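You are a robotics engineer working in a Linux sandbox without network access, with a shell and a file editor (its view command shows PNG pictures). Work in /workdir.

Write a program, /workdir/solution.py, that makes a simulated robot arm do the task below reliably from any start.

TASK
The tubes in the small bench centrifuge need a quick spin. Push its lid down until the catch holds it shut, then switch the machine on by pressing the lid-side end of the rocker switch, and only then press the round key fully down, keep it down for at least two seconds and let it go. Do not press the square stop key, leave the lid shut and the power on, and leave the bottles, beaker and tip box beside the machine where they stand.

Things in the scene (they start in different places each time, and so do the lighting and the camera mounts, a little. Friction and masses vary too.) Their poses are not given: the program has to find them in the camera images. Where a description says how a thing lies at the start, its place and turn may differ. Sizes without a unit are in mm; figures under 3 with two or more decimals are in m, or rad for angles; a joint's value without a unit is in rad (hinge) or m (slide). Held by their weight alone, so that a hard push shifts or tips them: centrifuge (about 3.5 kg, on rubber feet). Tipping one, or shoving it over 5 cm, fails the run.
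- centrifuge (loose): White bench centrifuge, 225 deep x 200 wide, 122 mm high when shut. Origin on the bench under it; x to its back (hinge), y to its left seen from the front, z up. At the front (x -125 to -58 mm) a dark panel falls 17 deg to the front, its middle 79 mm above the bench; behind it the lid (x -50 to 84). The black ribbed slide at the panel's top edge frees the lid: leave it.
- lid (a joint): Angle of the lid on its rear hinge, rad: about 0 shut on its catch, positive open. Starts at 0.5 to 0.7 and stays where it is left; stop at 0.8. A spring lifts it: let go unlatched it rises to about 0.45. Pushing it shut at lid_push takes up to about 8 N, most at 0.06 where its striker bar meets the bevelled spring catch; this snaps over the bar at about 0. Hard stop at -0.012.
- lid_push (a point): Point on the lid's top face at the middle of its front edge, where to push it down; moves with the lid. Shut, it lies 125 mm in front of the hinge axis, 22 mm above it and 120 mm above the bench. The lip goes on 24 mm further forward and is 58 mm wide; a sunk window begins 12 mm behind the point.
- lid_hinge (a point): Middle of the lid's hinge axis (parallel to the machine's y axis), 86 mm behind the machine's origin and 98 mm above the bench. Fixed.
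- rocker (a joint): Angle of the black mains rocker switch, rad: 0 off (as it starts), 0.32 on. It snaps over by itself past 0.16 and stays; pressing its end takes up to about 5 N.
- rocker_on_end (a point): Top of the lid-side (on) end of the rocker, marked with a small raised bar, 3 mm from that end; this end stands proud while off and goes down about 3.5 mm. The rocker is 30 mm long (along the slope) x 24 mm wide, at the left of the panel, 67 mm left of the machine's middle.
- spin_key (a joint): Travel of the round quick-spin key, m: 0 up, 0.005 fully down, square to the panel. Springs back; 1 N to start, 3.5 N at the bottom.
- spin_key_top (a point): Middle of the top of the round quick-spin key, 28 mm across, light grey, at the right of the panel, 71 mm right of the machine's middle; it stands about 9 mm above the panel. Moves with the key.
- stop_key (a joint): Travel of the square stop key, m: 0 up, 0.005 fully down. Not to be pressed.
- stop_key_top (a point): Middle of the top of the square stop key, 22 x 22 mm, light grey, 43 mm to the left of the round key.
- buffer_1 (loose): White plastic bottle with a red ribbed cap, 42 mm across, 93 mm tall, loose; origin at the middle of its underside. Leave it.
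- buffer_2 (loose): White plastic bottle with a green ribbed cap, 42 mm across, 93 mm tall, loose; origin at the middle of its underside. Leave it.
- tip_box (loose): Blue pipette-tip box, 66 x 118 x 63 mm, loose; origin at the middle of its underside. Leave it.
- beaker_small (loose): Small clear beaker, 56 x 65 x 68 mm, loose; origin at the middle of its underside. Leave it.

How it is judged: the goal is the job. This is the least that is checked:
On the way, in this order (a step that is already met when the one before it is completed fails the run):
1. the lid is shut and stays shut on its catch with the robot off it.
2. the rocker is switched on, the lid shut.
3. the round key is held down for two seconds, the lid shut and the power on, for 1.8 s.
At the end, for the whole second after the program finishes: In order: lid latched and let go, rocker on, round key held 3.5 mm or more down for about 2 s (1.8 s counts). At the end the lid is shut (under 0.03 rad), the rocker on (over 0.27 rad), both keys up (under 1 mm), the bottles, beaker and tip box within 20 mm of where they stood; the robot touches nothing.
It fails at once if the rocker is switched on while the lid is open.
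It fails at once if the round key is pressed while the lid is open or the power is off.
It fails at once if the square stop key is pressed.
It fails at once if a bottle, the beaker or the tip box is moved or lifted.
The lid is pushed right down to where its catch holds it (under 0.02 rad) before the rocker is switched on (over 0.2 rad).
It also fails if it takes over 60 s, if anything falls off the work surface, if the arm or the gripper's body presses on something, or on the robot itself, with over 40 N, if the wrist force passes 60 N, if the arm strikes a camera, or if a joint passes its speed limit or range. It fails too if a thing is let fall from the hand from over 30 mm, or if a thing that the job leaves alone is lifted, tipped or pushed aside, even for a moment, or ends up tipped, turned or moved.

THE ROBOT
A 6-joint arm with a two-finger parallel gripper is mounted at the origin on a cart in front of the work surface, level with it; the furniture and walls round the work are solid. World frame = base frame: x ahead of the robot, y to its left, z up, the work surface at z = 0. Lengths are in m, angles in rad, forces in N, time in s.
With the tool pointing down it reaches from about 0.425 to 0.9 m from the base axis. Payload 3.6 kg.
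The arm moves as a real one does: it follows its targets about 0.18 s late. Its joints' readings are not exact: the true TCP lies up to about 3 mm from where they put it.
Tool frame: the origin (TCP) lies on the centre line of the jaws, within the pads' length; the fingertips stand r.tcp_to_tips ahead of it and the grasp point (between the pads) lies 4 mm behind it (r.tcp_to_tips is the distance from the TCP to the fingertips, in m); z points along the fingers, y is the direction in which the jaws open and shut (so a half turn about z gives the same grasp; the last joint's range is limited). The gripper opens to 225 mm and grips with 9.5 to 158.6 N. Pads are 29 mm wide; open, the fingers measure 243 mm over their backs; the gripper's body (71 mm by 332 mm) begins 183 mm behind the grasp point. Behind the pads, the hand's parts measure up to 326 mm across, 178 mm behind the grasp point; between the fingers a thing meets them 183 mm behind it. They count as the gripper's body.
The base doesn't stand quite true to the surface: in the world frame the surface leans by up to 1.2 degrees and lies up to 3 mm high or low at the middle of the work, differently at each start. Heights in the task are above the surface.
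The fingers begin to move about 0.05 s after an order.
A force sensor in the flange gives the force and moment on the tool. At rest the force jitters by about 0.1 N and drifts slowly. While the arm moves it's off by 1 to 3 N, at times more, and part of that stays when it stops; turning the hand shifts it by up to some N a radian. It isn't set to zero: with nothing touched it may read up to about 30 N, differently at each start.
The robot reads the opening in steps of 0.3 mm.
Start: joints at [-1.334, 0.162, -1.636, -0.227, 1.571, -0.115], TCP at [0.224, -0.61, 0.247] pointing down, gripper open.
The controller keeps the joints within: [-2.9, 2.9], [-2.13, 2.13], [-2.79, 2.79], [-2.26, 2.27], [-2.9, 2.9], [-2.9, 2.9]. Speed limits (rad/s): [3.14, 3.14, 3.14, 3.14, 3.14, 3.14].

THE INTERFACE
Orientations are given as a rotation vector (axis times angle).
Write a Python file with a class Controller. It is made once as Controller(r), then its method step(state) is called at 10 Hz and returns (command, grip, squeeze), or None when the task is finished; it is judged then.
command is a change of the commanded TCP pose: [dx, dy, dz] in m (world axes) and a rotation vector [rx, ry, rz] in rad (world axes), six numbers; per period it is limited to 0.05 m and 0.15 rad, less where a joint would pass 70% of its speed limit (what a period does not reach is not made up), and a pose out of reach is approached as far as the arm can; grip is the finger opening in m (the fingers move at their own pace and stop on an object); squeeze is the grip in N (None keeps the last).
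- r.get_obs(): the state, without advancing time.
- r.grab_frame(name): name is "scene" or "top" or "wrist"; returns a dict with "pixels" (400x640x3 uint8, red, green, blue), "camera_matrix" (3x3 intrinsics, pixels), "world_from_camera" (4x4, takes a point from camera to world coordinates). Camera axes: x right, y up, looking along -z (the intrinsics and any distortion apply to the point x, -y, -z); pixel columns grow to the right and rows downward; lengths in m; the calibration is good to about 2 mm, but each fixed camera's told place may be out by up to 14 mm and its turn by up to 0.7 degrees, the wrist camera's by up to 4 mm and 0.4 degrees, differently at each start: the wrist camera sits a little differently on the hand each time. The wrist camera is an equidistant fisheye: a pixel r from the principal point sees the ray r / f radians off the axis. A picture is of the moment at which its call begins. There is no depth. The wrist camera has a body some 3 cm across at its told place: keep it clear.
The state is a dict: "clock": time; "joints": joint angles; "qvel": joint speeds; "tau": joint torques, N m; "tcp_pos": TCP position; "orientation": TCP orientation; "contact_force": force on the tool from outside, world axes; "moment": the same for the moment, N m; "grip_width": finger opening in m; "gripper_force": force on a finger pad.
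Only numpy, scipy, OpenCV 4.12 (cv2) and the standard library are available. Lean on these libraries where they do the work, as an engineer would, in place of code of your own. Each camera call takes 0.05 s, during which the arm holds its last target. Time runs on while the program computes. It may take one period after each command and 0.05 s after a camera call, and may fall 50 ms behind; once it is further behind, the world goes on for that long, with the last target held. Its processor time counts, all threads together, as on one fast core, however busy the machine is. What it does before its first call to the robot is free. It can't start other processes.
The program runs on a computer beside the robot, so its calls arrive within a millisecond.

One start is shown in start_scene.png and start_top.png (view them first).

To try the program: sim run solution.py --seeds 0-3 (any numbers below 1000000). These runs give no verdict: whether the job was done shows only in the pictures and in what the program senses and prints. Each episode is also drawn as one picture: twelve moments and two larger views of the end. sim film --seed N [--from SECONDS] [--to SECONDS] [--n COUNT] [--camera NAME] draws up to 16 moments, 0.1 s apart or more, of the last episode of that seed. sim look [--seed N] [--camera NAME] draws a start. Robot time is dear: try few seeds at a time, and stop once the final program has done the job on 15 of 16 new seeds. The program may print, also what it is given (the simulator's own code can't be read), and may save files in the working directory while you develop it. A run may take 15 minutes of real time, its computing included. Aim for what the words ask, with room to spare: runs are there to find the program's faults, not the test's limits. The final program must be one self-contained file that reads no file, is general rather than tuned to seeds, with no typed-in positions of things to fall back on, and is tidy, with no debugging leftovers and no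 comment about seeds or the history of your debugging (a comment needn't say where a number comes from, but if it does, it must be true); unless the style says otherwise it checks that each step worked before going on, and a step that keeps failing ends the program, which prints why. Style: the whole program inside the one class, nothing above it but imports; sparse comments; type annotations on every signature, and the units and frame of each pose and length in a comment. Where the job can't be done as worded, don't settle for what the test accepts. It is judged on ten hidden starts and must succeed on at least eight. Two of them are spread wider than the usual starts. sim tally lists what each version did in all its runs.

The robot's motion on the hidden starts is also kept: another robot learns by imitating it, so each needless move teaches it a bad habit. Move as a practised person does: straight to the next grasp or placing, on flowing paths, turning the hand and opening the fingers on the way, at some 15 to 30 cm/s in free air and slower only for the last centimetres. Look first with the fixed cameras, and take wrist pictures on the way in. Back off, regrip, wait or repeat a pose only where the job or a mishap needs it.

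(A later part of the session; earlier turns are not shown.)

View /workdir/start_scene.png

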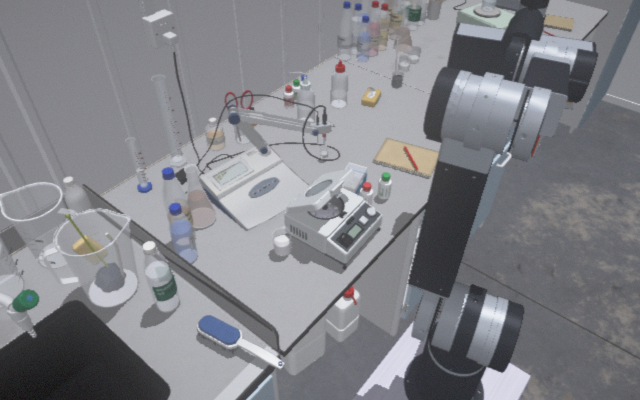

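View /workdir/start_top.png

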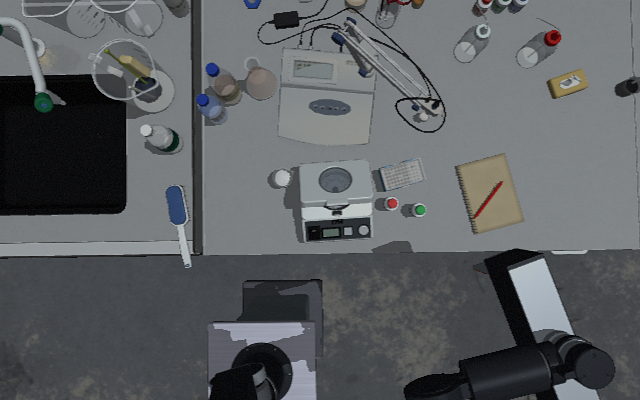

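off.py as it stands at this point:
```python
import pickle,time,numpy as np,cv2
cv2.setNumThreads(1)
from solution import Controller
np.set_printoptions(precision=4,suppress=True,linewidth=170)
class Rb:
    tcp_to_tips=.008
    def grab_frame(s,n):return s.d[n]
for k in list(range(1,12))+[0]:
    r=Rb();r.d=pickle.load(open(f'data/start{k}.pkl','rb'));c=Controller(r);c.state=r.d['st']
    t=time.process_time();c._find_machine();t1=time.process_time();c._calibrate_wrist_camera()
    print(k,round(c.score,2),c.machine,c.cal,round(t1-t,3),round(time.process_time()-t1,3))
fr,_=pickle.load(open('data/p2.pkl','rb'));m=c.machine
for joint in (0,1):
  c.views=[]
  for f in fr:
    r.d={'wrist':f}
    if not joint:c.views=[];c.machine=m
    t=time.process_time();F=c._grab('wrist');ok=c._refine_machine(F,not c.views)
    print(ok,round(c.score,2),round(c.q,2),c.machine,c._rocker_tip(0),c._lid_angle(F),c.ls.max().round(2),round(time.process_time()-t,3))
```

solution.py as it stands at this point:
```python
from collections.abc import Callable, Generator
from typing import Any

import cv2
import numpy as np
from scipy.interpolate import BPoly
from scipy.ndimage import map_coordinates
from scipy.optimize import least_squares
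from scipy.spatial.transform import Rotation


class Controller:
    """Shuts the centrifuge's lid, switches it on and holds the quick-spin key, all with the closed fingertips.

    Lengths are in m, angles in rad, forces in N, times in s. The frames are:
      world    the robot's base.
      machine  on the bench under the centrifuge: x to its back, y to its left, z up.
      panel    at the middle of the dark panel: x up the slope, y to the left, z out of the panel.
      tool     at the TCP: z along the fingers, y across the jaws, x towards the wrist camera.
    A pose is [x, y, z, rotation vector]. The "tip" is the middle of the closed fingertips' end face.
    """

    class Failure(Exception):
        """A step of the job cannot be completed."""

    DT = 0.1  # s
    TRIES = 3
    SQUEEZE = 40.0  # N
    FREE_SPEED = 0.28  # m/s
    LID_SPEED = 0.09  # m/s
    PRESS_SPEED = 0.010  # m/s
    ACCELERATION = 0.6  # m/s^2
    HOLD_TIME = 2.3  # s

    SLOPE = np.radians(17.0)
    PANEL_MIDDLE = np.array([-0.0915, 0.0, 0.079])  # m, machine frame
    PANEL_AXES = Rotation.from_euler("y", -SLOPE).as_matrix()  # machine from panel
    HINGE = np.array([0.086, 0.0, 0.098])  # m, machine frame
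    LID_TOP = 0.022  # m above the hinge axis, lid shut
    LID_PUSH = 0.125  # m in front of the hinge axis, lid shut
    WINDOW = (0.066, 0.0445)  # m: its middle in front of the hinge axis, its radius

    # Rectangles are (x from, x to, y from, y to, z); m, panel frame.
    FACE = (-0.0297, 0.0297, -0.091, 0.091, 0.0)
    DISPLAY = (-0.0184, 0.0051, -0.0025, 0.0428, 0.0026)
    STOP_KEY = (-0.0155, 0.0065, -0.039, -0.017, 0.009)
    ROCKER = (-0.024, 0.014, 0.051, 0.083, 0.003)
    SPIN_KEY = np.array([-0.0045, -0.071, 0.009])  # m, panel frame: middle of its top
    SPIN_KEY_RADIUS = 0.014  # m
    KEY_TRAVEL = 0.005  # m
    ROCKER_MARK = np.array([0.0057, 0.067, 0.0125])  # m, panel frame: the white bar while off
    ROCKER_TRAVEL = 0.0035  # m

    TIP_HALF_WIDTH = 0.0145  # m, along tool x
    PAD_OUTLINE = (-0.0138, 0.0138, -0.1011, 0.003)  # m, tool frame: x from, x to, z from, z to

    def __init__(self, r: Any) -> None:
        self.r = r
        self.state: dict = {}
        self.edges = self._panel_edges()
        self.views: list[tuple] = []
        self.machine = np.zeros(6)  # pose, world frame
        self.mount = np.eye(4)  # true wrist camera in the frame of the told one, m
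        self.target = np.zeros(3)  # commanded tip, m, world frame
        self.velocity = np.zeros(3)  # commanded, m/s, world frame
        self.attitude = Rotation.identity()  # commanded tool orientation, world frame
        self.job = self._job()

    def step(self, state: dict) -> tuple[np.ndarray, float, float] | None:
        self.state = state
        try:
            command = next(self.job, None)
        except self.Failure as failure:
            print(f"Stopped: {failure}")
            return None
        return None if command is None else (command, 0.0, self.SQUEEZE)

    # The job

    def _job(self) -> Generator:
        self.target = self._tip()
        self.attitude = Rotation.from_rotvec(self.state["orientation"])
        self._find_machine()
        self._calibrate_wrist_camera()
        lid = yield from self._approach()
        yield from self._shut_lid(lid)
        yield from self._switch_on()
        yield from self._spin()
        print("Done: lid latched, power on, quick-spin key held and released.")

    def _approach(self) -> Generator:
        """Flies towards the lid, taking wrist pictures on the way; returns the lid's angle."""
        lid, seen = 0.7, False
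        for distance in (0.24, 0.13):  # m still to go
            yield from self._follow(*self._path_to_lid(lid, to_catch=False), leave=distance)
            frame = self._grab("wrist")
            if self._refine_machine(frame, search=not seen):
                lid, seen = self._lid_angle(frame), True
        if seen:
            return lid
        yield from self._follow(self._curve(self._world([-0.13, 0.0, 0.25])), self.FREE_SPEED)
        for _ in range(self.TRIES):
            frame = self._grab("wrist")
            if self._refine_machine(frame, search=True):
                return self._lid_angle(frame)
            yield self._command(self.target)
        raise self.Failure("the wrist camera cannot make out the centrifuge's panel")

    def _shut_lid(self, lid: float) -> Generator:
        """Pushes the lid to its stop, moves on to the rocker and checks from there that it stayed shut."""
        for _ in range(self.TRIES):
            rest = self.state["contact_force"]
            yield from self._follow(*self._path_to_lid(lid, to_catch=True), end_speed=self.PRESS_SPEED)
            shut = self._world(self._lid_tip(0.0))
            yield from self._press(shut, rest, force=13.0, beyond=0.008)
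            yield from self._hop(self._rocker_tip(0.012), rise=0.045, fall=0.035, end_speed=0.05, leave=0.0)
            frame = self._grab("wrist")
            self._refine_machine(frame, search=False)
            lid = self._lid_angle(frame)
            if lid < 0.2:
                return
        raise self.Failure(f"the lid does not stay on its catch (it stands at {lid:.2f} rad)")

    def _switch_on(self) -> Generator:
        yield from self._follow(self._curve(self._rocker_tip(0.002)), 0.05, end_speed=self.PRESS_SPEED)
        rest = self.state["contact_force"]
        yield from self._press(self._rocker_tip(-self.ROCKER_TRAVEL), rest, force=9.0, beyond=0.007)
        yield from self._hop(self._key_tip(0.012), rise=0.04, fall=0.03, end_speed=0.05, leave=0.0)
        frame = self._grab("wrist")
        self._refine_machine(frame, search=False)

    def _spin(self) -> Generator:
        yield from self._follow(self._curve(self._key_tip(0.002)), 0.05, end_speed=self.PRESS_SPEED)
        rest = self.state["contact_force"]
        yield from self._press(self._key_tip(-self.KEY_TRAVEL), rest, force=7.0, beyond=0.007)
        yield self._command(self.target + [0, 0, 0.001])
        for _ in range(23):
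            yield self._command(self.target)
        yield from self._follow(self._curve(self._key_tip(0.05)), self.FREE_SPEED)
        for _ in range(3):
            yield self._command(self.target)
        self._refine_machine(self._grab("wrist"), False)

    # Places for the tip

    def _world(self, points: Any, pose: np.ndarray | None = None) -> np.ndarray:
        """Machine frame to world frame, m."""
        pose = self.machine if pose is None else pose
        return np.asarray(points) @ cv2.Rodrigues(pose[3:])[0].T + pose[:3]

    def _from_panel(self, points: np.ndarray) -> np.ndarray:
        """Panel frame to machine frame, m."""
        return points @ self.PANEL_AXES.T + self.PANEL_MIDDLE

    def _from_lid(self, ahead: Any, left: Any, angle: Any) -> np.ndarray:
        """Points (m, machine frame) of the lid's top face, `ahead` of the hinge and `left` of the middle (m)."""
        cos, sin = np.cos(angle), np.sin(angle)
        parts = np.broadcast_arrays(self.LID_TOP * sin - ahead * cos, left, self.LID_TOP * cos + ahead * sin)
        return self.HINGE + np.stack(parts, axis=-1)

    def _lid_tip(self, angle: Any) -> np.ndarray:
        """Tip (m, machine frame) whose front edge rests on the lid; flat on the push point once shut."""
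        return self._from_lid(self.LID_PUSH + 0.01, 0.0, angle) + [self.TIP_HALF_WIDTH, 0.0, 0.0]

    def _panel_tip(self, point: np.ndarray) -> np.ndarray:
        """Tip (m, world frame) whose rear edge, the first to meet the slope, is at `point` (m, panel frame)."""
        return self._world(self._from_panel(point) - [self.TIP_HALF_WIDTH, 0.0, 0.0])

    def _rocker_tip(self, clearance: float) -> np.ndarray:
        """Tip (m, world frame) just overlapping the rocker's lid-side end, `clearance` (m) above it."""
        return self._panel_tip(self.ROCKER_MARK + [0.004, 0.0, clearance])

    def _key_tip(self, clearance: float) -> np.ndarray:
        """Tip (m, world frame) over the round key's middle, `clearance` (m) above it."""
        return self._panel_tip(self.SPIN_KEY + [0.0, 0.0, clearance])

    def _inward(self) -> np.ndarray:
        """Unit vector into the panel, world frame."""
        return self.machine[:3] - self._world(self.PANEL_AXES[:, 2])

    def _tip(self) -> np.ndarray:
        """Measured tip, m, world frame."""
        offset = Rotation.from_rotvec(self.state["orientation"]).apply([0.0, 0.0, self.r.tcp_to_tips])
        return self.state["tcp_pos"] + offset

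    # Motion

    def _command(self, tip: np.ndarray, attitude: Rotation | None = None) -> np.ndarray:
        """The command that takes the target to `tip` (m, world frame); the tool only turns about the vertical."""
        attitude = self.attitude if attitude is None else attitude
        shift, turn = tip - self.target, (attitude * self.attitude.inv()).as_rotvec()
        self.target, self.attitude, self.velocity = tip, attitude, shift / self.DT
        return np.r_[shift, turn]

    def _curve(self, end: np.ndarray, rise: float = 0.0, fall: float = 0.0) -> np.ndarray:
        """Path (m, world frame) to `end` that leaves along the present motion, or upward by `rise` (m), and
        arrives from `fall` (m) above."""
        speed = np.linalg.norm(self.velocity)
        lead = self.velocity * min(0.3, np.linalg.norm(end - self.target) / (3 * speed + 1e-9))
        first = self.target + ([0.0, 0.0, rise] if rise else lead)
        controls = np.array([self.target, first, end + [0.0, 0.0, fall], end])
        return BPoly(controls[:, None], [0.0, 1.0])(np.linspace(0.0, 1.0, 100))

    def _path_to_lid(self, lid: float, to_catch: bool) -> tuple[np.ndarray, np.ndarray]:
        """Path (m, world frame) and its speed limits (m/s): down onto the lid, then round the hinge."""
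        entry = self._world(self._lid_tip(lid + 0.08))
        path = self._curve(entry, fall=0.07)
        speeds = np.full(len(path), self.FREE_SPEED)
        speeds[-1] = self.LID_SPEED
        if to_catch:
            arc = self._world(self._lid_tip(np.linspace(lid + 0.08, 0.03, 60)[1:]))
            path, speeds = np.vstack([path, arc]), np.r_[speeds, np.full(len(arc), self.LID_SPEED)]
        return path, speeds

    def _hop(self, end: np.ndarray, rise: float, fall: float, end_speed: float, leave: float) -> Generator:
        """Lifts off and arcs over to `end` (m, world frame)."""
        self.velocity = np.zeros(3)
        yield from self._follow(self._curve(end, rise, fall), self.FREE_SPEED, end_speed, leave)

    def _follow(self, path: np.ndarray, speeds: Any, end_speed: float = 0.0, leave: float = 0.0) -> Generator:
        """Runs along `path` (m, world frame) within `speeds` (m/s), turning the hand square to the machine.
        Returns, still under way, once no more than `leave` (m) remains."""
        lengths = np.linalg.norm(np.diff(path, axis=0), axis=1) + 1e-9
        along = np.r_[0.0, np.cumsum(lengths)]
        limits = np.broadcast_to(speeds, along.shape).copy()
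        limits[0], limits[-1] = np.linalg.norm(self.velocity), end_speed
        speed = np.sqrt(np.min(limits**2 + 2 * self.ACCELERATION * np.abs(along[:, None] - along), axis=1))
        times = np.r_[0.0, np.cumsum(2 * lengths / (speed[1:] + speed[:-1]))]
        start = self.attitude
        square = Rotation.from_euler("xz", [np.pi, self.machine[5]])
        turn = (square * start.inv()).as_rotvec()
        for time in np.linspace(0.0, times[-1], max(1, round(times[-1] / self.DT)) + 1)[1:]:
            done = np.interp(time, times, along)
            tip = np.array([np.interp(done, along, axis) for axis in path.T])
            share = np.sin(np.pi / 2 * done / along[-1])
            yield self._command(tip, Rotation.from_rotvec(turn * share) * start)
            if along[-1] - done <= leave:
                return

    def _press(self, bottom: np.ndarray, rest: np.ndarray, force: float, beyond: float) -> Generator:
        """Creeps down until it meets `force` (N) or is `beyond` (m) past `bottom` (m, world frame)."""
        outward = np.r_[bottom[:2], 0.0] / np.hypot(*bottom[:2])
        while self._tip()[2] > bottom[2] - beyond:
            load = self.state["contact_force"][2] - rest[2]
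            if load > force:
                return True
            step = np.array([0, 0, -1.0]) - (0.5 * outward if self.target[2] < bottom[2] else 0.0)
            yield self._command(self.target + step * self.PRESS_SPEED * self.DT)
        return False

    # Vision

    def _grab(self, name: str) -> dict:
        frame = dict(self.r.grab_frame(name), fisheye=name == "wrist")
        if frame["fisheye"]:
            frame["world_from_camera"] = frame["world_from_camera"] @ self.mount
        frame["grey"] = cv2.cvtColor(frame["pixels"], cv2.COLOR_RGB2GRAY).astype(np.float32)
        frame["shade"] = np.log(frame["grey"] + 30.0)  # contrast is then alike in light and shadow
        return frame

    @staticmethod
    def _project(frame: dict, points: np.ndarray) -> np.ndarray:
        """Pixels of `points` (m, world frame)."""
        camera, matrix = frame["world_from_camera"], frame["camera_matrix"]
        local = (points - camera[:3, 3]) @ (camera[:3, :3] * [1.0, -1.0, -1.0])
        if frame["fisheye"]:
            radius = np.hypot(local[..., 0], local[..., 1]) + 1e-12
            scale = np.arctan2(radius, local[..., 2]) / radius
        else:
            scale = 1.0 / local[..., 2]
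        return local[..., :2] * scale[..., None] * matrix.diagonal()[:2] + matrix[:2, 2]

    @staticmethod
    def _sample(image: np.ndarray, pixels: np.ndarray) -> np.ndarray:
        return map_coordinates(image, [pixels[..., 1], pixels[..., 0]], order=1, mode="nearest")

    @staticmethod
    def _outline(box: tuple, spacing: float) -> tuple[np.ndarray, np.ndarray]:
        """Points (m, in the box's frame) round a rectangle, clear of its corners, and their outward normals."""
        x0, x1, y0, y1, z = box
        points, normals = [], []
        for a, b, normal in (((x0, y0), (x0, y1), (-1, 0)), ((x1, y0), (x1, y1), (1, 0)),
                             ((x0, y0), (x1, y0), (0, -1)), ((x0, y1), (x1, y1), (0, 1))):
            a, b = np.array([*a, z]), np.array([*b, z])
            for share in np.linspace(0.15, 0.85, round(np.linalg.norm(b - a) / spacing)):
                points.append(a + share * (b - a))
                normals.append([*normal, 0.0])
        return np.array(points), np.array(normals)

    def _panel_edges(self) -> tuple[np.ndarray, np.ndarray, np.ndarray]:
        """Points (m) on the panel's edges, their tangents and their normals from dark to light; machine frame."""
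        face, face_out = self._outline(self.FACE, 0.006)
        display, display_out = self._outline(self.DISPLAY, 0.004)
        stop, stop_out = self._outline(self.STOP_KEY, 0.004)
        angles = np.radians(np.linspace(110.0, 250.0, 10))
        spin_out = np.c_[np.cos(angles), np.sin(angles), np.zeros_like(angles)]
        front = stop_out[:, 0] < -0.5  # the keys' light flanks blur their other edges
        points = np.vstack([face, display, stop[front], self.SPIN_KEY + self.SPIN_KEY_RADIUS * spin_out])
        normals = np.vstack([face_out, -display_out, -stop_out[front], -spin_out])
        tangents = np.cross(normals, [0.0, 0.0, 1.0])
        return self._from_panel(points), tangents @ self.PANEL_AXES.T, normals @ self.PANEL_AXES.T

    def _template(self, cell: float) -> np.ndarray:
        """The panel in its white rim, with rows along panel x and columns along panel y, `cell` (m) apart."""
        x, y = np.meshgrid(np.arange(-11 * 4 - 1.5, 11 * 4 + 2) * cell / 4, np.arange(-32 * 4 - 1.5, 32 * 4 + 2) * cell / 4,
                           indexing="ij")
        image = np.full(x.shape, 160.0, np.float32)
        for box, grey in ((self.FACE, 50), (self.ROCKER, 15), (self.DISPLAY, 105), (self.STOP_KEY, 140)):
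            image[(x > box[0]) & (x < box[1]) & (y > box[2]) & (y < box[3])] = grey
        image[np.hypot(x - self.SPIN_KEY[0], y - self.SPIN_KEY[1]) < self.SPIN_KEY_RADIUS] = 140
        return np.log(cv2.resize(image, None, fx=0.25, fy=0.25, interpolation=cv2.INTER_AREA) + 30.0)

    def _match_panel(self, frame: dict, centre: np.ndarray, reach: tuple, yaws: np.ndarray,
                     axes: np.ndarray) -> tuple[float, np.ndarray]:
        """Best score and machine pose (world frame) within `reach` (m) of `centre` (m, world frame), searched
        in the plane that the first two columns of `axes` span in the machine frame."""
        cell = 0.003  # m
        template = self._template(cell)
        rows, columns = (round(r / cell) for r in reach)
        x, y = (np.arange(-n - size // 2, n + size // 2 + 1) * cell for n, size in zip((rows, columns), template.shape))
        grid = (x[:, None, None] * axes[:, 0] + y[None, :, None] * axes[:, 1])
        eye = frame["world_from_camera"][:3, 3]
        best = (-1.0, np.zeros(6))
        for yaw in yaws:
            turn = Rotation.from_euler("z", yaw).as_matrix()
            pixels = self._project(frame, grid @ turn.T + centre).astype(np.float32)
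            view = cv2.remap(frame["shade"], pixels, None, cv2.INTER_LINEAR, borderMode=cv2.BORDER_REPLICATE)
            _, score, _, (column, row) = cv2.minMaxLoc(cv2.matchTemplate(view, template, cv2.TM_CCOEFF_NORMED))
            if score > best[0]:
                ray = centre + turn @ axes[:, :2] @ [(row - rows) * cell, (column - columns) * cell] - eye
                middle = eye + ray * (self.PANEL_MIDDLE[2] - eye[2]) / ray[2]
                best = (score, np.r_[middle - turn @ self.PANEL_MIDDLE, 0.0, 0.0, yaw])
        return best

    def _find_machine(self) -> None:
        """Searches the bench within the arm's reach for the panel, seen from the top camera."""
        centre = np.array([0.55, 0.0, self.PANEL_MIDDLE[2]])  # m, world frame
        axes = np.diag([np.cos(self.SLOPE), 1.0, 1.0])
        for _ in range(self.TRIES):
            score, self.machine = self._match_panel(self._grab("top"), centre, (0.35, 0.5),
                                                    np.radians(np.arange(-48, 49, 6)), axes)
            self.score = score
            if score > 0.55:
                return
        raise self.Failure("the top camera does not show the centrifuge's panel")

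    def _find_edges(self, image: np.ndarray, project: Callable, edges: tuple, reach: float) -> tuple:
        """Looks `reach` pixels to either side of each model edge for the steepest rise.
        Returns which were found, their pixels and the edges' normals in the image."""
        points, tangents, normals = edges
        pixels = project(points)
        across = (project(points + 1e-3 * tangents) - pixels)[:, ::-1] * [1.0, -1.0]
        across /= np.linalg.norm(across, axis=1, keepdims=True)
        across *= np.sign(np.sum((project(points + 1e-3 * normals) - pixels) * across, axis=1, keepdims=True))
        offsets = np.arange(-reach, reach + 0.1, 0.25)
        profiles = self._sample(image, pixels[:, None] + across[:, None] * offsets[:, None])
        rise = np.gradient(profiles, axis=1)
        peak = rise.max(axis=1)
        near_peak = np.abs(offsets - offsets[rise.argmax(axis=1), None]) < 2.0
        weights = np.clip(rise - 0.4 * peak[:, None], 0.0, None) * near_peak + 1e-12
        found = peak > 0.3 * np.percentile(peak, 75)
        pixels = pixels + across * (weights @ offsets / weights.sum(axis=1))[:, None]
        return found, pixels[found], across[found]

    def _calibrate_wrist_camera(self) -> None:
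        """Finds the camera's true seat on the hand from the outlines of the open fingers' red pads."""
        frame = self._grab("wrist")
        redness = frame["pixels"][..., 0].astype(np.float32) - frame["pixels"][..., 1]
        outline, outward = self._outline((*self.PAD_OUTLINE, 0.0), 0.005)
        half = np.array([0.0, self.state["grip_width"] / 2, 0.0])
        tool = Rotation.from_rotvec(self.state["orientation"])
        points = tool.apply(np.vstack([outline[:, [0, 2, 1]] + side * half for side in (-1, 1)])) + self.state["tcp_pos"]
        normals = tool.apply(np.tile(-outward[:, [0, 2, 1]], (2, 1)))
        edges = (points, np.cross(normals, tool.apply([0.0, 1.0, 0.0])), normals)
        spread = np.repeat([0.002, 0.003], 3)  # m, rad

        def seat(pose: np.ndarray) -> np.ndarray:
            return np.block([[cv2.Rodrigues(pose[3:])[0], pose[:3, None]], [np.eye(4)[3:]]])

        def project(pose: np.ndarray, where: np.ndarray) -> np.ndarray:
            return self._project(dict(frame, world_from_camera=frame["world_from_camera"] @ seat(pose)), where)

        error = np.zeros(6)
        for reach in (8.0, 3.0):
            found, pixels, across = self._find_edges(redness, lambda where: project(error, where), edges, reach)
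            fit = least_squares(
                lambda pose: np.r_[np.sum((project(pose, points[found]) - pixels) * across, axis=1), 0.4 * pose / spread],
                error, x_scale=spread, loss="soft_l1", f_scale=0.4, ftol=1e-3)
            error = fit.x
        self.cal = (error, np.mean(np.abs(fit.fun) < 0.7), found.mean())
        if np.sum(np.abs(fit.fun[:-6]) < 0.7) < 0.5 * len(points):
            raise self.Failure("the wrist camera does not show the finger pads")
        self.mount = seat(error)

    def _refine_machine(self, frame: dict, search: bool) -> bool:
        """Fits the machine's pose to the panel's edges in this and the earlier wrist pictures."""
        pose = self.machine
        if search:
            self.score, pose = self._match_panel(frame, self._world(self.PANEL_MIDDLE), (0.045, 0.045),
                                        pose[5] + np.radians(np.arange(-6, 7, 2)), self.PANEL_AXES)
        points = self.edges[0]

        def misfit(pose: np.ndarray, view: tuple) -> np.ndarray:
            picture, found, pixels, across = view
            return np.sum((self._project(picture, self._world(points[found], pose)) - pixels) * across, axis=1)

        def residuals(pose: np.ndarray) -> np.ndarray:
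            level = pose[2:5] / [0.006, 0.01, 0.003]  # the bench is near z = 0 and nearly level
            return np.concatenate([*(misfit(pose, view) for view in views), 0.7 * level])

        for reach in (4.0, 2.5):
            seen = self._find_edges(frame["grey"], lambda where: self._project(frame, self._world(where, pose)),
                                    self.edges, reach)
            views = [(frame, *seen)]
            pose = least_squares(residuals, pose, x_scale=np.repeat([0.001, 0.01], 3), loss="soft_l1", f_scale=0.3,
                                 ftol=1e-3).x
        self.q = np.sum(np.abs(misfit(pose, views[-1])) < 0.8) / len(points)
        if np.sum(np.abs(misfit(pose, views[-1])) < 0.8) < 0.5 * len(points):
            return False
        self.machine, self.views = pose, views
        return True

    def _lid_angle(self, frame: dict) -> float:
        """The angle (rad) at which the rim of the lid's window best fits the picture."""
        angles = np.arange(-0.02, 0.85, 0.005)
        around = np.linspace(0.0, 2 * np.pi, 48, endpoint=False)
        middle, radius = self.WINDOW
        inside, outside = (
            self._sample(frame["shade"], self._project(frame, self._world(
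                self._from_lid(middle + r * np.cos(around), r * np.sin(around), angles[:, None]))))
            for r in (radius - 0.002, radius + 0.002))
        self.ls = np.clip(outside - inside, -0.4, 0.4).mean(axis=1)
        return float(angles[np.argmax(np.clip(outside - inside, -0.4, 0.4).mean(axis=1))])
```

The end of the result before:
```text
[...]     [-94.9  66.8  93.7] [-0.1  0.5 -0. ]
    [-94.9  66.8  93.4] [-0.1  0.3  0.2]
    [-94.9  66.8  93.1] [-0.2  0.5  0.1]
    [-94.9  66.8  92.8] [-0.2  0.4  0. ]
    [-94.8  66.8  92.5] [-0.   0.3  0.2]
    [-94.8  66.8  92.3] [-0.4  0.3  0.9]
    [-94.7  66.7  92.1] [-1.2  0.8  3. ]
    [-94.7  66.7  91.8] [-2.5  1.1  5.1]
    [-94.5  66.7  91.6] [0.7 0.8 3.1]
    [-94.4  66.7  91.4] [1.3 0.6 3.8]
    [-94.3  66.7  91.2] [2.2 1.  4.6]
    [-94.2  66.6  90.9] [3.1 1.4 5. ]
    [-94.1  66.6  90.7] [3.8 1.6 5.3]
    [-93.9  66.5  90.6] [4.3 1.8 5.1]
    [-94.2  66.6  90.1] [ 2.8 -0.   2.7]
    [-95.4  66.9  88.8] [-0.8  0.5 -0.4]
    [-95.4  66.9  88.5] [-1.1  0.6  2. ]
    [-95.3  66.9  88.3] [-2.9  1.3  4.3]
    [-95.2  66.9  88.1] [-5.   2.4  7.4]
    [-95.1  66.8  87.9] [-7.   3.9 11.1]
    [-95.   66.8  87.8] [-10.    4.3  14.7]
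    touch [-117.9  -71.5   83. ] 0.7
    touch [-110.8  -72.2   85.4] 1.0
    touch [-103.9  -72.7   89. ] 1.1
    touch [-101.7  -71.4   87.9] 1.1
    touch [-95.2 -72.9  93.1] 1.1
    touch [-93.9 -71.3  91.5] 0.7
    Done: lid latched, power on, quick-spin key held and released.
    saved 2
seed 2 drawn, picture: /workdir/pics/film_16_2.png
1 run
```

```bash
cd /workdir; cat > solution.py <<'E'
from collections import deque
from collections.abc import Callable, Generator
from typing import Any

import cv2
import numpy as np
from numpy.typing import ArrayLike
from scipy.interpolate import BPoly
from scipy.ndimage import map_coordinates
from scipy.optimize import least_squares
from scipy.spatial.transform import Rotation


class Controller:
    """Shuts the centrifuge's lid, switches it on and holds the quick-spin key, all with the closed fingertips.

    Lengths are in m, angles in rad, forces in N, times in s. The frames are:
      world    the robot's base.
      machine  on the bench under the centrifuge: x to its back, y to its left, z up.
      panel    at the middle of the dark panel: x up the slope, y to the left, z out of the panel.
      tool     at the TCP: z along the fingers, y across the jaws, x towards the wrist camera.
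    A pose is [x, y, z, rotation vector]. The "tip" is the middle of the closed fingertips' end face.
    The generators yield one command per control period.
    """

    class Failure(Exception):
        """A step of the job cannot be completed."""

    DT = 0.1  # s
    TRIES = 3
    UP = np.array([0.0, 0.0, 1.0])

    FREE_SPEED = 0.28  # m/s
    LID_SPEED = 0.10  # m/s
    NEAR_SPEED = 0.05  # m/s
    LATCH_SPEED = 0.016  # m/s
    PRESS_SPEED = 0.010  # m/s
    ACCELERATION = 0.6  # m/s^2
    HOVER = 0.012  # m above a control
    HOLD_TIME = 2.2  # s

    SQUEEZE = 40.0  # N
    LID_FORCE = 13.0  # N; these three are only reached on the part's end stop
    ROCKER_FORCE = 9.5  # N
    KEY_FORCE = 7.5  # N
    MAX_FORCE = 30.0  # N

    SLOPE = np.radians(17.0)
    PANEL_MIDDLE = np.array([-0.0915, 0.0, 0.079])  # m, machine frame
    PANEL_AXES = Rotation.from_euler("y", -SLOPE).as_matrix()  # machine from panel
    HINGE = np.array([0.086, 0.0, 0.098])  # m, machine frame
    LID_TOP = 0.022  # m above the hinge axis, lid shut
    LID_PUSH = 0.125  # m in front of the hinge axis, lid shut
    WINDOW_MIDDLE = 0.066  # m in front of the hinge axis, lid shut
    WINDOW_RADIUS = 0.0445  # m
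    LID_SPRUNG = 0.45  # rad: the least at which an unlatched lid rests

    # Rectangles are (x from, x to, y from, y to, z); m, panel frame.
    FACE = (-0.0297, 0.0297, -0.091, 0.091, 0.0)
    DISPLAY = (-0.0184, 0.0051, -0.0025, 0.0428, 0.0026)
    STOP_KEY = (-0.0155, 0.0065, -0.039, -0.017, 0.009)
    ROCKER = (-0.024, 0.014, 0.051, 0.083, 0.003)
    MARK_OFF = np.array([0.0057, 0.067, 0.0125])  # m, panel frame: the rocker's white bar while off
    MARK_ON = np.array([0.0063, 0.067, 0.009])  # m, panel frame: the same while on
    ROCKER_TRAVEL = 0.0035  # m
    SPIN_KEY = np.array([-0.0045, -0.071, 0.009])  # m, panel frame: middle of its top
    SPIN_KEY_RADIUS = 0.014  # m
    KEY_TRAVEL = 0.005  # m

    TIP_HALF_WIDTH = 0.0145  # m, along tool x
    PAD_OUTLINE = (-0.0138, 0.0138, -0.1011, 0.003)  # m, tool frame: x from, x to, z from, z to
    CELL = 0.003  # m: grid of the coarse search for the panel

    def __init__(self, r: Any) -> None:
        self.r = r
        self.edges = self._panel_edges()
        self.template = self._panel_template()
        self.state: dict = {}
        self.machine = np.zeros(6)  # pose; m and rad, world frame
        self.mount = np.eye(4)  # true wrist camera in the frame of the told one, m
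        self.target = np.zeros(3)  # commanded tip; m, world frame
        self.velocity = np.zeros(3)  # commanded; m/s, world frame
        self.attitude = Rotation.identity()  # commanded tool orientation, world frame
        self.readings: deque[float] = deque(maxlen=5)  # latest upward force readings, N
        self.rest = 0.0  # upward force reading with nothing touched, N
        self.job = self._job()

    def step(self, state: dict) -> tuple[np.ndarray, float, float] | None:
        self.state = state
        self.readings.append(state["contact_force"][2])
        command = next(self.job, None)
        return None if command is None else (command, 0.0, self.SQUEEZE)

    # The job

    def _job(self) -> Generator:
        self.target = self._tip()
        self.attitude = Rotation.from_rotvec(self.state["orientation"])
        self._tare()
        try:
            self._find_machine()
            self._calibrate_wrist_camera()
            lid = yield from self._approach()
            yield from self._shut_lid(lid)
            yield from self._switch_on()
            yield from self._spin()
            frame = self._look()
            if not (self._lid_is_shut(frame) and self._rocker_is_on(frame)):
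                raise self.Failure("the last picture does not show the lid shut and the power on")
            print("Done: lid latched, power on, quick-spin key held and let go.")
        except self.Failure as failure:
            print(f"Stopped: {failure}.")
            if self._load() > 4.0:
                yield from self._withdraw()

    def _approach(self) -> Generator:
        """Flies towards the lid, taking wrist pictures on the way; returns the lid's angle (rad)."""
        lid, seen = 0.7, False
        for remaining in (0.24, 0.13):  # m
            yield from self._follow(self._path_to_lid(lid), self.FREE_SPEED, self.LID_SPEED, remaining)
            frame = self._grab("wrist")
            if self._refine_machine(frame, search=True):
                lid, seen = self._lid_angle(frame, least=self.LID_SPRUNG), True
        if seen:
            return lid
        for left in (-0.06, 0.0, 0.06):  # m, machine frame: viewpoints in front of the panel
            yield from self._follow(self._curve(self._world([-0.13, left, 0.25])), self.FREE_SPEED)
            frame = self._grab("wrist")
            if self._refine_machine(frame, search=True):
                return self._lid_angle(frame, least=self.LID_SPRUNG)
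        raise self.Failure("the wrist camera cannot make out the centrifuge's panel")

    def _shut_lid(self, lid: float) -> Generator:
        """Pushes the lid from `lid` (rad) to its stop, moves on to the rocker and checks that it stayed shut."""
        for attempt in range(self.TRIES):
            self._tare()
            reach = self._path_to_lid(lid, rise=0.18 if attempt else 0.0)
            arc = self._lid_tip(np.linspace(lid + 0.08, 0.02, 60))
            speeds = np.repeat([self.FREE_SPEED, self.LID_SPEED], [len(reach), len(arc)])
            yield from self._follow(np.vstack([reach, arc]), speeds, self.LATCH_SPEED)
            yield from self._press(self._lid_tip(-0.012), self.LID_FORCE + 3.0 * attempt, self.LATCH_SPEED)
            yield from self._hop(self._rocker_tip(self.HOVER))
            frame = self._look()
            if self._lid_is_shut(frame):
                return
            lid = self._lid_angle(frame, least=self.LID_SPRUNG)
        raise self.Failure("the lid does not stay on its catch")

    def _switch_on(self) -> Generator:
        """Presses the rocker, moves on to the round key and checks that the rocker stayed over."""
        for attempt in range(self.TRIES):
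            if attempt:
                yield from self._hop(self._rocker_tip(self.HOVER))
            yield from self._operate(self._rocker_tip(0.0), self.ROCKER_TRAVEL, self.ROCKER_FORCE + 3.0 * attempt)
            yield from self._hop(self._key_tip(self.HOVER))
            frame = self._look()
            if not self._lid_is_shut(frame):
                raise self.Failure("the lid has come open again")
            if self._rocker_is_on(frame):
                return
        raise self.Failure("the rocker does not switch on")

    def _spin(self) -> Generator:
        for _ in range(self.TRIES):
            down = yield from self._operate(self._key_tip(0.0), self.KEY_TRAVEL, self.KEY_FORCE)
            held = down and (yield from self._hold())
            yield from self._withdraw()
            if held:
                return
            self._look()
        raise self.Failure("the round key does not go fully down and stay there")

    def _hold(self) -> Generator:
        """Keeps the key on its stop; returns whether it stayed loaded for the whole holding time."""
        since = self.state["clock"]
        deadline = since + 2 * self.HOLD_TIME
        yield self._command(self.target + 0.0012 * self.UP)  # the target has run ahead of the lagging arm
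        while self.state["clock"] - since < self.HOLD_TIME:
            if self.state["clock"] > deadline:
                return False
            if self._load() < self.KEY_FORCE - 3.0:
                since = self.state["clock"]
            slack = self._load() < self.KEY_FORCE - 1.0
            yield self._command(self.target - 0.0003 * slack * self.UP)
        return True

    # Geometry

    def _world(self, points: ArrayLike, pose: np.ndarray | None = None) -> np.ndarray:
        """Machine frame to world frame, m, for the given machine pose or else the present estimate."""
        pose = self.machine if pose is None else pose
        return np.asarray(points) @ cv2.Rodrigues(pose[3:])[0].T + pose[:3]

    def _from_panel(self, points: np.ndarray) -> np.ndarray:
        """Panel frame to machine frame, m."""
        return points @ self.PANEL_AXES.T + self.PANEL_MIDDLE

    def _from_lid(self, ahead: ArrayLike, left: ArrayLike, angle: ArrayLike) -> np.ndarray:
        """Points (m, machine frame) of the lid's top face, `ahead` of the hinge and `left` of the middle (m)."""
        cos, sin = np.cos(angle), np.sin(angle)
        parts = np.broadcast_arrays(self.LID_TOP * sin - ahead * cos, left, self.LID_TOP * cos + ahead * sin)
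        return self.HINGE + np.stack(parts, axis=-1)

    def _lid_tip(self, angle: ArrayLike) -> np.ndarray:
        """Tip (m, world frame) whose front edge rests on the lid; it lies flat on the push point once shut."""
        return self._world(self._from_lid(self.LID_PUSH + 0.01, 0.0, angle) + [self.TIP_HALF_WIDTH, 0.0, 0.0])

    def _rocker_tip(self, clearance: float) -> np.ndarray:
        """Tip (m, world frame) that covers the rocker's proud end, `clearance` (m) above it."""
        return self._world(self._from_panel(self.MARK_OFF) + [-0.002, 0.0, clearance])

    def _key_tip(self, clearance: float) -> np.ndarray:
        """Tip (m, world frame) with its rear edge, the first to touch, `clearance` (m) above the key's middle."""
        return self._world(self._from_panel(self.SPIN_KEY) + [-self.TIP_HALF_WIDTH, 0.0, clearance])

    def _tip(self) -> np.ndarray:
        """Measured tip; m, world frame."""
        offset = Rotation.from_rotvec(self.state["orientation"]).apply([0.0, 0.0, self.r.tcp_to_tips])
        return self.state["tcp_pos"] + offset

    # Motion and touch

    def _tare(self) -> None:
        self.rest = float(np.median(self.readings))

    def _load(self) -> float:
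        """Upward force on the tool, N."""
        return self.readings[-1] - self.rest

    def _command(self, tip: np.ndarray, attitude: Rotation | None = None) -> np.ndarray:
        """The command that takes the target to `tip` (m, world frame); the tool only turns about the vertical."""
        attitude = self.attitude if attitude is None else attitude
        shift, turn = tip - self.target, (attitude * self.attitude.inv()).as_rotvec()
        if shift[2] < 0.0 and self._load() > self.MAX_FORCE:
            raise self.Failure(f"something blocks the fingers with {self._load():.0f} N")
        self.target, self.attitude, self.velocity = tip, attitude, shift / self.DT
        return np.r_[shift, turn]

    @staticmethod
    def _bezier(*controls: np.ndarray) -> np.ndarray:
        """Points along the curve with these control points; m, world frame."""
        return BPoly(np.array(controls)[:, None], [0.0, 1.0])(np.linspace(0.0, 1.0, 80))

    def _curve(self, end: np.ndarray, rise: float = 0.0, fall: float = 0.0) -> np.ndarray:
        """Path to `end` (m, world frame) that carries on the present motion, bowed upward by `rise` (m) as it
        leaves and by `fall` (m) as it arrives."""
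        lead = min(0.3, np.linalg.norm(end - self.target) / (3 * np.linalg.norm(self.velocity) + 1e-9))  # s
        return self._bezier(self.target, self.target + lead * self.velocity + rise * self.UP, end + fall * self.UP, end)

    def _path_to_lid(self, lid: float, rise: float = 0.0) -> np.ndarray:
        """Path (m, world frame) that comes down to just above the lid standing at `lid` (rad)."""
        return self._curve(self._lid_tip(lid + 0.08), rise, fall=0.07)

    def _follow(self, path: np.ndarray, speeds: ArrayLike, end_speed: float = 0.0, remaining: float = 0.0) -> Generator:
        """Runs along `path` (m, world frame) within `speeds` (m/s), turning the hand square to the machine.
        Returns, still under way, once no more than `remaining` (m) is left."""
        lengths = np.linalg.norm(np.diff(path, axis=0), axis=1) + 1e-9
        along = np.r_[0.0, np.cumsum(lengths)]
        limits = np.broadcast_to(speeds, along.shape).copy()
        limits[0], limits[-1] = np.linalg.norm(self.velocity), end_speed
        speed = np.sqrt(np.min(limits**2 + 2 * self.ACCELERATION * np.abs(along[:, None] - along), axis=1))
        times = np.r_[0.0, np.cumsum(2 * lengths / (speed[1:] + speed[:-1]))]
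        start = self.attitude
        turn = (Rotation.from_euler("xz", [np.pi, self.machine[5]]) * start.inv()).as_rotvec()
        for time in np.linspace(0.0, times[-1], max(1, round(times[-1] / self.DT)) + 1)[1:]:
            done = np.interp(time, times, along)
            tip = np.array([np.interp(done, along, axis) for axis in path.T])
            yield self._command(tip, Rotation.from_rotvec(turn * np.sin(np.pi / 2 * done / along[-1])) * start)
            if along[-1] - done <= remaining:
                return

    def _hop(self, end: np.ndarray) -> Generator:
        """Lifts straight off what it touches and arcs over to `end` (m, world frame)."""
        clear = np.r_[self._tip()[:2], max(self._tip()[2], self.target[2]) + 0.008]
        arc = self._bezier(clear, clear + 0.025 * self.UP, end + 0.03 * self.UP, end)
        self.velocity = np.zeros(3)
        yield from self._follow(np.vstack([np.linspace(self.target, clear, 10), arc]), self.FREE_SPEED, self.NEAR_SPEED)

    def _withdraw(self) -> Generator:
        self.velocity = np.zeros(3)
        yield from self._follow(np.linspace(self.target, self._tip() + 0.05 * self.UP, 40), self.FREE_SPEED)

    def _operate(self, top: np.ndarray, travel: float, force: float) -> Generator:
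        """Comes down on a control at `top` (m, world frame) and presses it through `travel` (m); as _press."""
        yield from self._follow(self._curve(top + 0.001 * self.UP), self.NEAR_SPEED, self.PRESS_SPEED)
        self._tare()
        return (yield from self._press(top - travel * self.UP, force, self.PRESS_SPEED))

    def _press(self, stop: np.ndarray, force: float, speed: float) -> Generator:
        """Creeps down at `speed` (m/s); returns whether it met `force` (N) at the height of `stop` (m, world frame)."""
        # Under load the arm flexes outward; drawing the target inward keeps that from shoving the machine.
        inward = -0.3 * np.r_[stop[:2], 0.0] / np.hypot(*stop[:2])
        while self.target[2] > stop[2] - 0.02 and self._tip()[2] > stop[2] - 0.01:
            at_stop = self._tip()[2] < stop[2] + 0.003
            if self._load() > (force if at_stop else force + 6.0):
                return at_stop
            yield self._command(self.target + speed * self.DT * (inward * (self.target[2] < stop[2]) - self.UP))
        return False

    # Vision

    def _grab(self, name: str) -> dict:
        frame = dict(self.r.grab_frame(name), fisheye=name == "wrist")
        if frame["fisheye"]:
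            frame["world_from_camera"] = frame["world_from_camera"] @ self.mount
        frame["grey"] = cv2.cvtColor(frame["pixels"], cv2.COLOR_RGB2GRAY).astype(np.float32)
        frame["shade"] = np.log(frame["grey"] + 30.0)  # contrast is then alike in light and shadow
        return frame

    def _look(self) -> dict:
        """A close wrist picture, from which the machine's pose is updated if the panel can be made out."""
        frame = self._grab("wrist")
        if not self._refine_machine(frame, search=False):
            self._refine_machine(frame, search=True)
        return frame

    @staticmethod
    def _project(frame: dict, points: np.ndarray) -> np.ndarray:
        """Pixels of `points` (m, world frame)."""
        camera, matrix = frame["world_from_camera"], frame["camera_matrix"]
        local = (points - camera[:3, 3]) @ (camera[:3, :3] * [1.0, -1.0, -1.0])
        if frame["fisheye"]:
            radius = np.hypot(local[..., 0], local[..., 1]) + 1e-12
            scale = np.arctan2(radius, local[..., 2]) / radius
        else:
            scale = 1.0 / local[..., 2]
        return local[..., :2] * scale[..., None] * matrix.diagonal()[:2] + matrix[:2, 2]

    @staticmethod
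    def _sample(image: np.ndarray, pixels: np.ndarray) -> np.ndarray:
        return map_coordinates(image, [pixels[..., 1], pixels[..., 0]], order=1, mode="nearest")

    @staticmethod
    def _outline(box: tuple, spacing: float) -> tuple[np.ndarray, np.ndarray]:
        """Points about `spacing` apart round a rectangle (m, in its own frame) and their outward normals."""
        x0, x1, y0, y1, z = box
        sides = (((x0, y0), (x0, y1), (-1, 0)), ((x1, y0), (x1, y1), (1, 0)),
                 ((x0, y0), (x1, y0), (0, -1)), ((x0, y1), (x1, y1), (0, 1)))
        points, normals = [], []
        for start, end, normal in sides:
            a, b = np.array([*start, z]), np.array([*end, z])
            for share in np.linspace(0.15, 0.85, round(np.linalg.norm(b - a) / spacing)):
                points.append(a + share * (b - a))
                normals.append([*normal, 0.0])
        return np.array(points), np.array(normals)

    def _panel_edges(self) -> tuple[np.ndarray, np.ndarray, np.ndarray]:
        """Points (m) on the panel's edges, their tangents and their normals from dark to light; machine frame."""
        face, face_out = self._outline(self.FACE, 0.006)
        display, display_out = self._outline(self.DISPLAY, 0.004)
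        stop, stop_out = self._outline(self.STOP_KEY, 0.004)
        angles = np.radians(np.linspace(110.0, 250.0, 10))
        spin_out = np.c_[np.cos(angles), np.sin(angles), np.zeros_like(angles)]
        front = stop_out[:, 0] < -0.5  # the keys' light flanks blur their other edges
        points = np.vstack([face, display, stop[front], self.SPIN_KEY + self.SPIN_KEY_RADIUS * spin_out])
        normals = np.vstack([face_out, -display_out, -stop_out[front], -spin_out])
        return self._from_panel(points), np.cross(normals, self.UP) @ self.PANEL_AXES.T, normals @ self.PANEL_AXES.T

    def _panel_template(self) -> np.ndarray:
        """The panel in its white rim, rows along panel x and columns along panel y, one CELL apart."""
        fine = 4
        rows, columns = 23 * fine, 65 * fine
        x, y = (np.mgrid[:rows, :columns] - [[[rows / 2 - 0.5]], [[columns / 2 - 0.5]]]) * self.CELL / fine
        image = np.full(x.shape, 160.0, np.float32)
        for box, grey in ((self.FACE, 50), (self.ROCKER, 15), (self.DISPLAY, 105), (self.STOP_KEY, 140)):
            image[(x > box[0]) & (x < box[1]) & (y > box[2]) & (y < box[3])] = grey
        image[np.hypot(x - self.SPIN_KEY[0], y - self.SPIN_KEY[1]) < self.SPIN_KEY_RADIUS] = 140
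        return np.log(cv2.resize(image, None, fx=1 / fine, fy=1 / fine, interpolation=cv2.INTER_AREA) + 30.0)

    def _match_panel(self, frame: dict, centre: np.ndarray, reach: float, yaws: np.ndarray,
                     axes: np.ndarray) -> tuple[float, np.ndarray]:
        """Best score and machine pose (world frame) for the panel within `reach` (m) of `centre` (m, world frame),
        searched in the plane that the first two columns of `axes` span in the machine frame."""
        margin = round(reach / self.CELL)
        x, y = (np.arange(-margin - size // 2, margin + size // 2 + 1) * self.CELL for size in self.template.shape)
        grid = x[:, None, None] * axes[:, 0] + y[None, :, None] * axes[:, 1]
        eye = frame["world_from_camera"][:3, 3]
        best = (-1.0, np.zeros(6))
        for yaw in yaws:
            turn = Rotation.from_euler("z", yaw).as_matrix()
            pixels = self._project(frame, grid @ turn.T + centre).astype(np.float32)
            view = cv2.remap(frame["shade"], pixels, None, cv2.INTER_LINEAR, borderMode=cv2.BORDER_REFLECT)
            _, score, _, (column, row) = cv2.minMaxLoc(cv2.matchTemplate(view, self.template, cv2.TM_CCOEFF_NORMED))
            if score > best[0]:
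                ray = centre + turn @ axes[:, :2] @ [row - margin, column - margin] * self.CELL - eye
                middle = eye + ray * (self.PANEL_MIDDLE[2] - eye[2]) / ray[2]
                best = (score, np.r_[middle - turn @ self.PANEL_MIDDLE, 0.0, 0.0, yaw])
        return best

    def _find_machine(self) -> None:
        """Searches the bench in front of the arm for the panel, seen from the top camera."""
        centre = np.array([0.55, 0.0, self.PANEL_MIDDLE[2]])  # m, world frame: middle of the searched area
        axes = np.diag([np.cos(self.SLOPE), 1.0, 1.0])
        yaws = np.radians(np.arange(-54, 55, 6))
        for _ in range(self.TRIES):
            score, self.machine = self._match_panel(self._grab("top"), centre, 0.45, yaws, axes)
            if score > 0.6:
                return
        raise self.Failure("the top camera does not show the centrifuge's panel")

    def _find_edges(self, image: np.ndarray, project: Callable, edges: tuple,
                    reach: float) -> tuple[np.ndarray, np.ndarray, np.ndarray]:
        """Looks `reach` pixels to either side of each model edge for the steepest rise.
        Returns which were found, their pixels and their normals in the image."""
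        points, tangents, normals = edges
        pixels = project(points)
        across = (project(points + 1e-3 * tangents) - pixels)[:, ::-1] * [1.0, -1.0]
        across /= np.linalg.norm(across, axis=1, keepdims=True)
        across *= np.sign(np.sum((project(points + 1e-3 * normals) - pixels) * across, axis=1, keepdims=True))
        offsets = np.arange(-reach, reach + 0.1, 0.25)
        rise = np.gradient(self._sample(image, pixels[:, None] + across[:, None] * offsets[:, None]), axis=1)
        peak = rise.max(axis=1)
        near_peak = np.abs(offsets - offsets[rise.argmax(axis=1), None]) < 2.0
        weights = np.clip(rise - 0.4 * peak[:, None], 0.0, None) * near_peak + 1e-12
        found = peak > max(0.2 * np.percentile(peak, 75), 1.0)
        pixels = pixels + across * (weights @ offsets / weights.sum(axis=1))[:, None]
        return found, pixels[found], across[found]

    def _fit_edges(self, image: np.ndarray, project: Callable, edges: tuple, pose: np.ndarray, spread: np.ndarray,
                   reaches: tuple) -> np.ndarray | None:
        """The pose at which project(pose, points) lays the edges on the image, or None if under half agree.
        `spread` (m, rad) is how far each part of the pose may plausibly lie from zero."""

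        def residuals(trial: np.ndarray) -> np.ndarray:
            misfit = np.sum((project(trial, edges[0][found]) - pixels) * across, axis=1)
            return np.r_[misfit, 0.5 * trial / spread]

        for reach in reaches:
            found, pixels, across = self._find_edges(image, lambda points: project(pose, points), edges, reach)
            pose = least_squares(residuals, pose, x_scale=np.repeat([0.001, 0.01], 3), loss="soft_l1", f_scale=0.3,
                                 ftol=1e-3, max_nfev=20).x
        agreeing = np.sum(np.abs(residuals(pose)[:-len(pose)]) < 0.8)
        return pose if agreeing > 0.5 * len(edges[0]) else None

    def _calibrate_wrist_camera(self) -> None:
        """Finds the camera's true seat on the hand from the outlines of the open fingers' red pads."""
        frame = self._grab("wrist")
        redness = frame["pixels"][..., 0].astype(np.float32) - frame["pixels"][..., 1]
        outline, outward = (part[:, [0, 2, 1]] for part in self._outline((*self.PAD_OUTLINE, 0.0), 0.005))
        half = np.array([0.0, self.state["grip_width"] / 2, 0.0])  # m, tool frame
        tool = Rotation.from_rotvec(self.state["orientation"])
        points = tool.apply(np.vstack([outline - half, outline + half])) + self.state["tcp_pos"]
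        normals = tool.apply(np.vstack([-outward, -outward]))
        edges = (points, np.cross(normals, tool.apply([0.0, 1.0, 0.0])), normals)

        def seat(pose: np.ndarray) -> np.ndarray:
            return np.block([[cv2.Rodrigues(pose[3:])[0], pose[:3, None]], [np.eye(4)[3:]]])

        def project(pose: np.ndarray, where: np.ndarray) -> np.ndarray:
            return self._project(dict(frame, world_from_camera=frame["world_from_camera"] @ seat(pose)), where)

        error = self._fit_edges(redness, project, edges, np.zeros(6), np.repeat([0.0025, 0.003], 3), (8.0, 3.0))
        if error is None:
            print("The finger pads were not made out: going on with the wrist camera's told place.")
        else:
            self.mount = seat(error)

    def _refine_machine(self, frame: dict, search: bool) -> bool:
        """Fits the machine's pose to the panel's edges in a wrist picture; returns whether they were found."""
        pose = self.machine
        if search:
            yaws = pose[5] + np.radians(np.arange(-8, 9, 2))
            _, pose = self._match_panel(frame, self._world(self.PANEL_MIDDLE), 0.05, yaws, self.PANEL_AXES)
        spread = np.array([np.inf, np.inf, 0.005, 0.007, 0.002, np.inf])  # it stands on a nearly level bench
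        pose = self._fit_edges(frame["grey"], lambda trial, points: self._project(frame, self._world(points, trial)),
                               self.edges, pose, spread, (4.0, 2.5))
        if pose is not None:
            self.machine = pose
        return pose is not None

    def _lid_angle(self, frame: dict, least: float) -> float:
        """The angle (rad), from `least` up, at which the rim of the lid's window best fits the picture."""
        angles = np.arange(least, 0.81, 0.005)
        around = np.linspace(0.0, 2 * np.pi, 48, endpoint=False)

        def ring(radius: float) -> np.ndarray:
            points = self._from_lid(self.WINDOW_MIDDLE + radius * np.cos(around), radius * np.sin(around), angles[:, None])
            return self._sample(frame["shade"], self._project(frame, self._world(points)))

        contrast = ring(self.WINDOW_RADIUS + 0.002) - ring(self.WINDOW_RADIUS - 0.002)
        return float(angles[np.argmax(np.clip(contrast, -0.4, 0.4).mean(axis=1))])

    def _lid_is_shut(self, frame: dict) -> bool:
        return self._lid_angle(frame, least=0.0) < self.LID_SPRUNG / 2

    def _rocker_shift(self, frame: dict) -> float:
        """Where the rocker's white bar is seen, from 0 at its place while off to 1 at its place while on."""
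        x, y = np.meshgrid(np.linspace(-0.005, 0.007, 25), np.linspace(-0.01, 0.01, 41))  # m, panel frame
        patch = self.MARK_OFF + np.stack([x, y, np.zeros_like(x)], axis=-1).reshape(-1, 3)
        pixels = self._project(frame, self._world(self._from_panel(patch)))
        grey = self._sample(frame["grey"], pixels)
        weights = np.clip(grey - (np.median(grey) + grey.max()) / 2, 0.0, None) + 1e-12
        off, on = self._project(frame, self._world(self._from_panel(np.array([self.MARK_OFF, self.MARK_ON]))))
        return float((np.average(pixels, axis=0, weights=weights) - off) @ (on - off) / np.sum((on - off) ** 2))

    def _rocker_is_on(self, frame: dict) -> bool:
        return self._rocker_shift(frame) > 0.5
E
python3 - <<'E'
s=open('wrap.txt').read()
s=s.replace('''    def _lid_angle(s,f):
        a=Base._lid_angle(s,f); print('lid',round(s.state['clock'],2),a); return a
''','''    def _lid_angle(s,f,least):
        a=Base._lid_angle(s,f,least); print('   lid',round(a,3),'rocker',round(s._rocker_shift(f),2)); return a
    def _press(s,stop,force,speed):
        o=yield from Base._press(s,stop,force,speed); print('press',round(s.state['clock'],2),o,((s._tip()-stop)*1e3).round(1),round(s._load(),1)); return o
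''').replace("s.machine,s._rocker_tip(0))","s.machine)")
open('wrap.txt','w').write(s)
E
cat > off.py <<'E'
import pickle,time,numpy as np,cv2
cv2.setNumThreads(1)
from solution import Controller
np.set_printoptions(precision=4,suppress=True,linewidth=170)
class Rb:
    tcp_to_tips=.008
    def grab_frame(s,n):return s.d[n]
for k in list(range(1,12))+[0]:
    r=Rb();r.d=pickle.load(open(f'data/start{k}.pkl','rb'));c=Controller(r);c.state=r.d['st']
    t=time.process_time();c._find_machine();t1=time.process_time();c._calibrate_wrist_camera()
    print(k,c.machine,c.mount[:3,3],round(t1-t,3),round(time.process_time()-t1,3))
fr,_=pickle.load(open('data/p2.pkl','rb'));m=c.machine
for f in fr:
    r.d={'wrist':f};c.machine=m
    t=time.process_time();F=c._grab('wrist');ok=c._refine_machine(F,True)
    print(ok,c.machine,c._lid_angle(F,0),c._rocker_shift(F),round(time.process_time()-t,3))
E
OMP_NUM_THREADS=1 python3 off.py
```

```text
1 [ 0.5354 -0.063  -0.      0.      0.      0.    ] [ 0.0024  0.0004 -0.0001] 0.199 0.012
2 [ 0.5388 -0.1587 -0.      0.      0.     -0.1047] [-0.0006  0.0019  0.0009] 0.212 0.015
3 [ 0.5145 -0.2527 -0.      0.      0.     -0.1047] [-0.0003 -0.001  -0.0015] 0.197 0.015
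4 [ 0.5382 -0.1232 -0.      0.      0.     -0.2094] [ 0.0001 -0.0026  0.0024] 0.177 0.014
5 [ 0.5403 -0.0992 -0.      0.      0.     -0.2094] [-0.0005 -0.0041  0.0005] 0.201 0.012
6 [ 0.5204 -0.196  -0.      0.      0.     -0.1047] [-0.001  -0.0004 -0.003 ] 0.212 0.013
7 [ 0.5484 -0.0783 -0.      0.      0.     -0.3142] [ 0.0014 -0.001  -0.0009] 0.207 0.012
8 [ 0.5514 -0.0665 -0.      0.      0.     -0.1047] [ 0.0015 -0.0002 -0.0008] 0.225 0.014
9 [ 0.544 -0.159 -0.     0.     0.     0.   ] [-0.001  -0.0009 -0.0012] 0.208 0.011
10 [ 0.5403 -0.182  -0.      0.      0.     -0.2094] [0.0028 0.0006 0.0025] 0.201 0.016
11 [ 0.516  -0.1593 -0.      0.      0.     -0.3142] [-0.0009  0.0016  0.0021] 0.22 0.01
0 [ 0.5384 -0.1345 -0.      0.      0.     -0.1047] [-0.0012  0.001  -0.0002] 0.214 0.011
True [ 0.5253 -0.127  -0.0018  0.0251 -0.0009 -0.0448] 0.545 0.013984479011831981 0.018
True [ 0.524  -0.1281 -0.0056  0.028  -0.0012 -0.046 ] 0.5650000000000001 0.12435095104117425 0.019
True [ 0.5271 -0.1297  0.0018  0.0209 -0.0013 -0.0422] 0.525 0.07397503781719428 0.021
True [ 0.527  -0.1297  0.0027  0.0202 -0.0004 -0.0424] 0.52 0.14745603543854208 0.023
True [ 0.528  -0.1302  0.0031  0.0115 -0.0026 -0.0422] 0.515 0.1330032165182056 0.018
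True [ 0.5264 -0.1284  0.0011  0.0285 -0.0007 -0.0429] 0.535 0.03304569887911111 0.019
True [ 0.5289 -0.1306  0.0029  0.004  -0.0066 -0.0395] 0.525 0.08543512715242987 0.017
```

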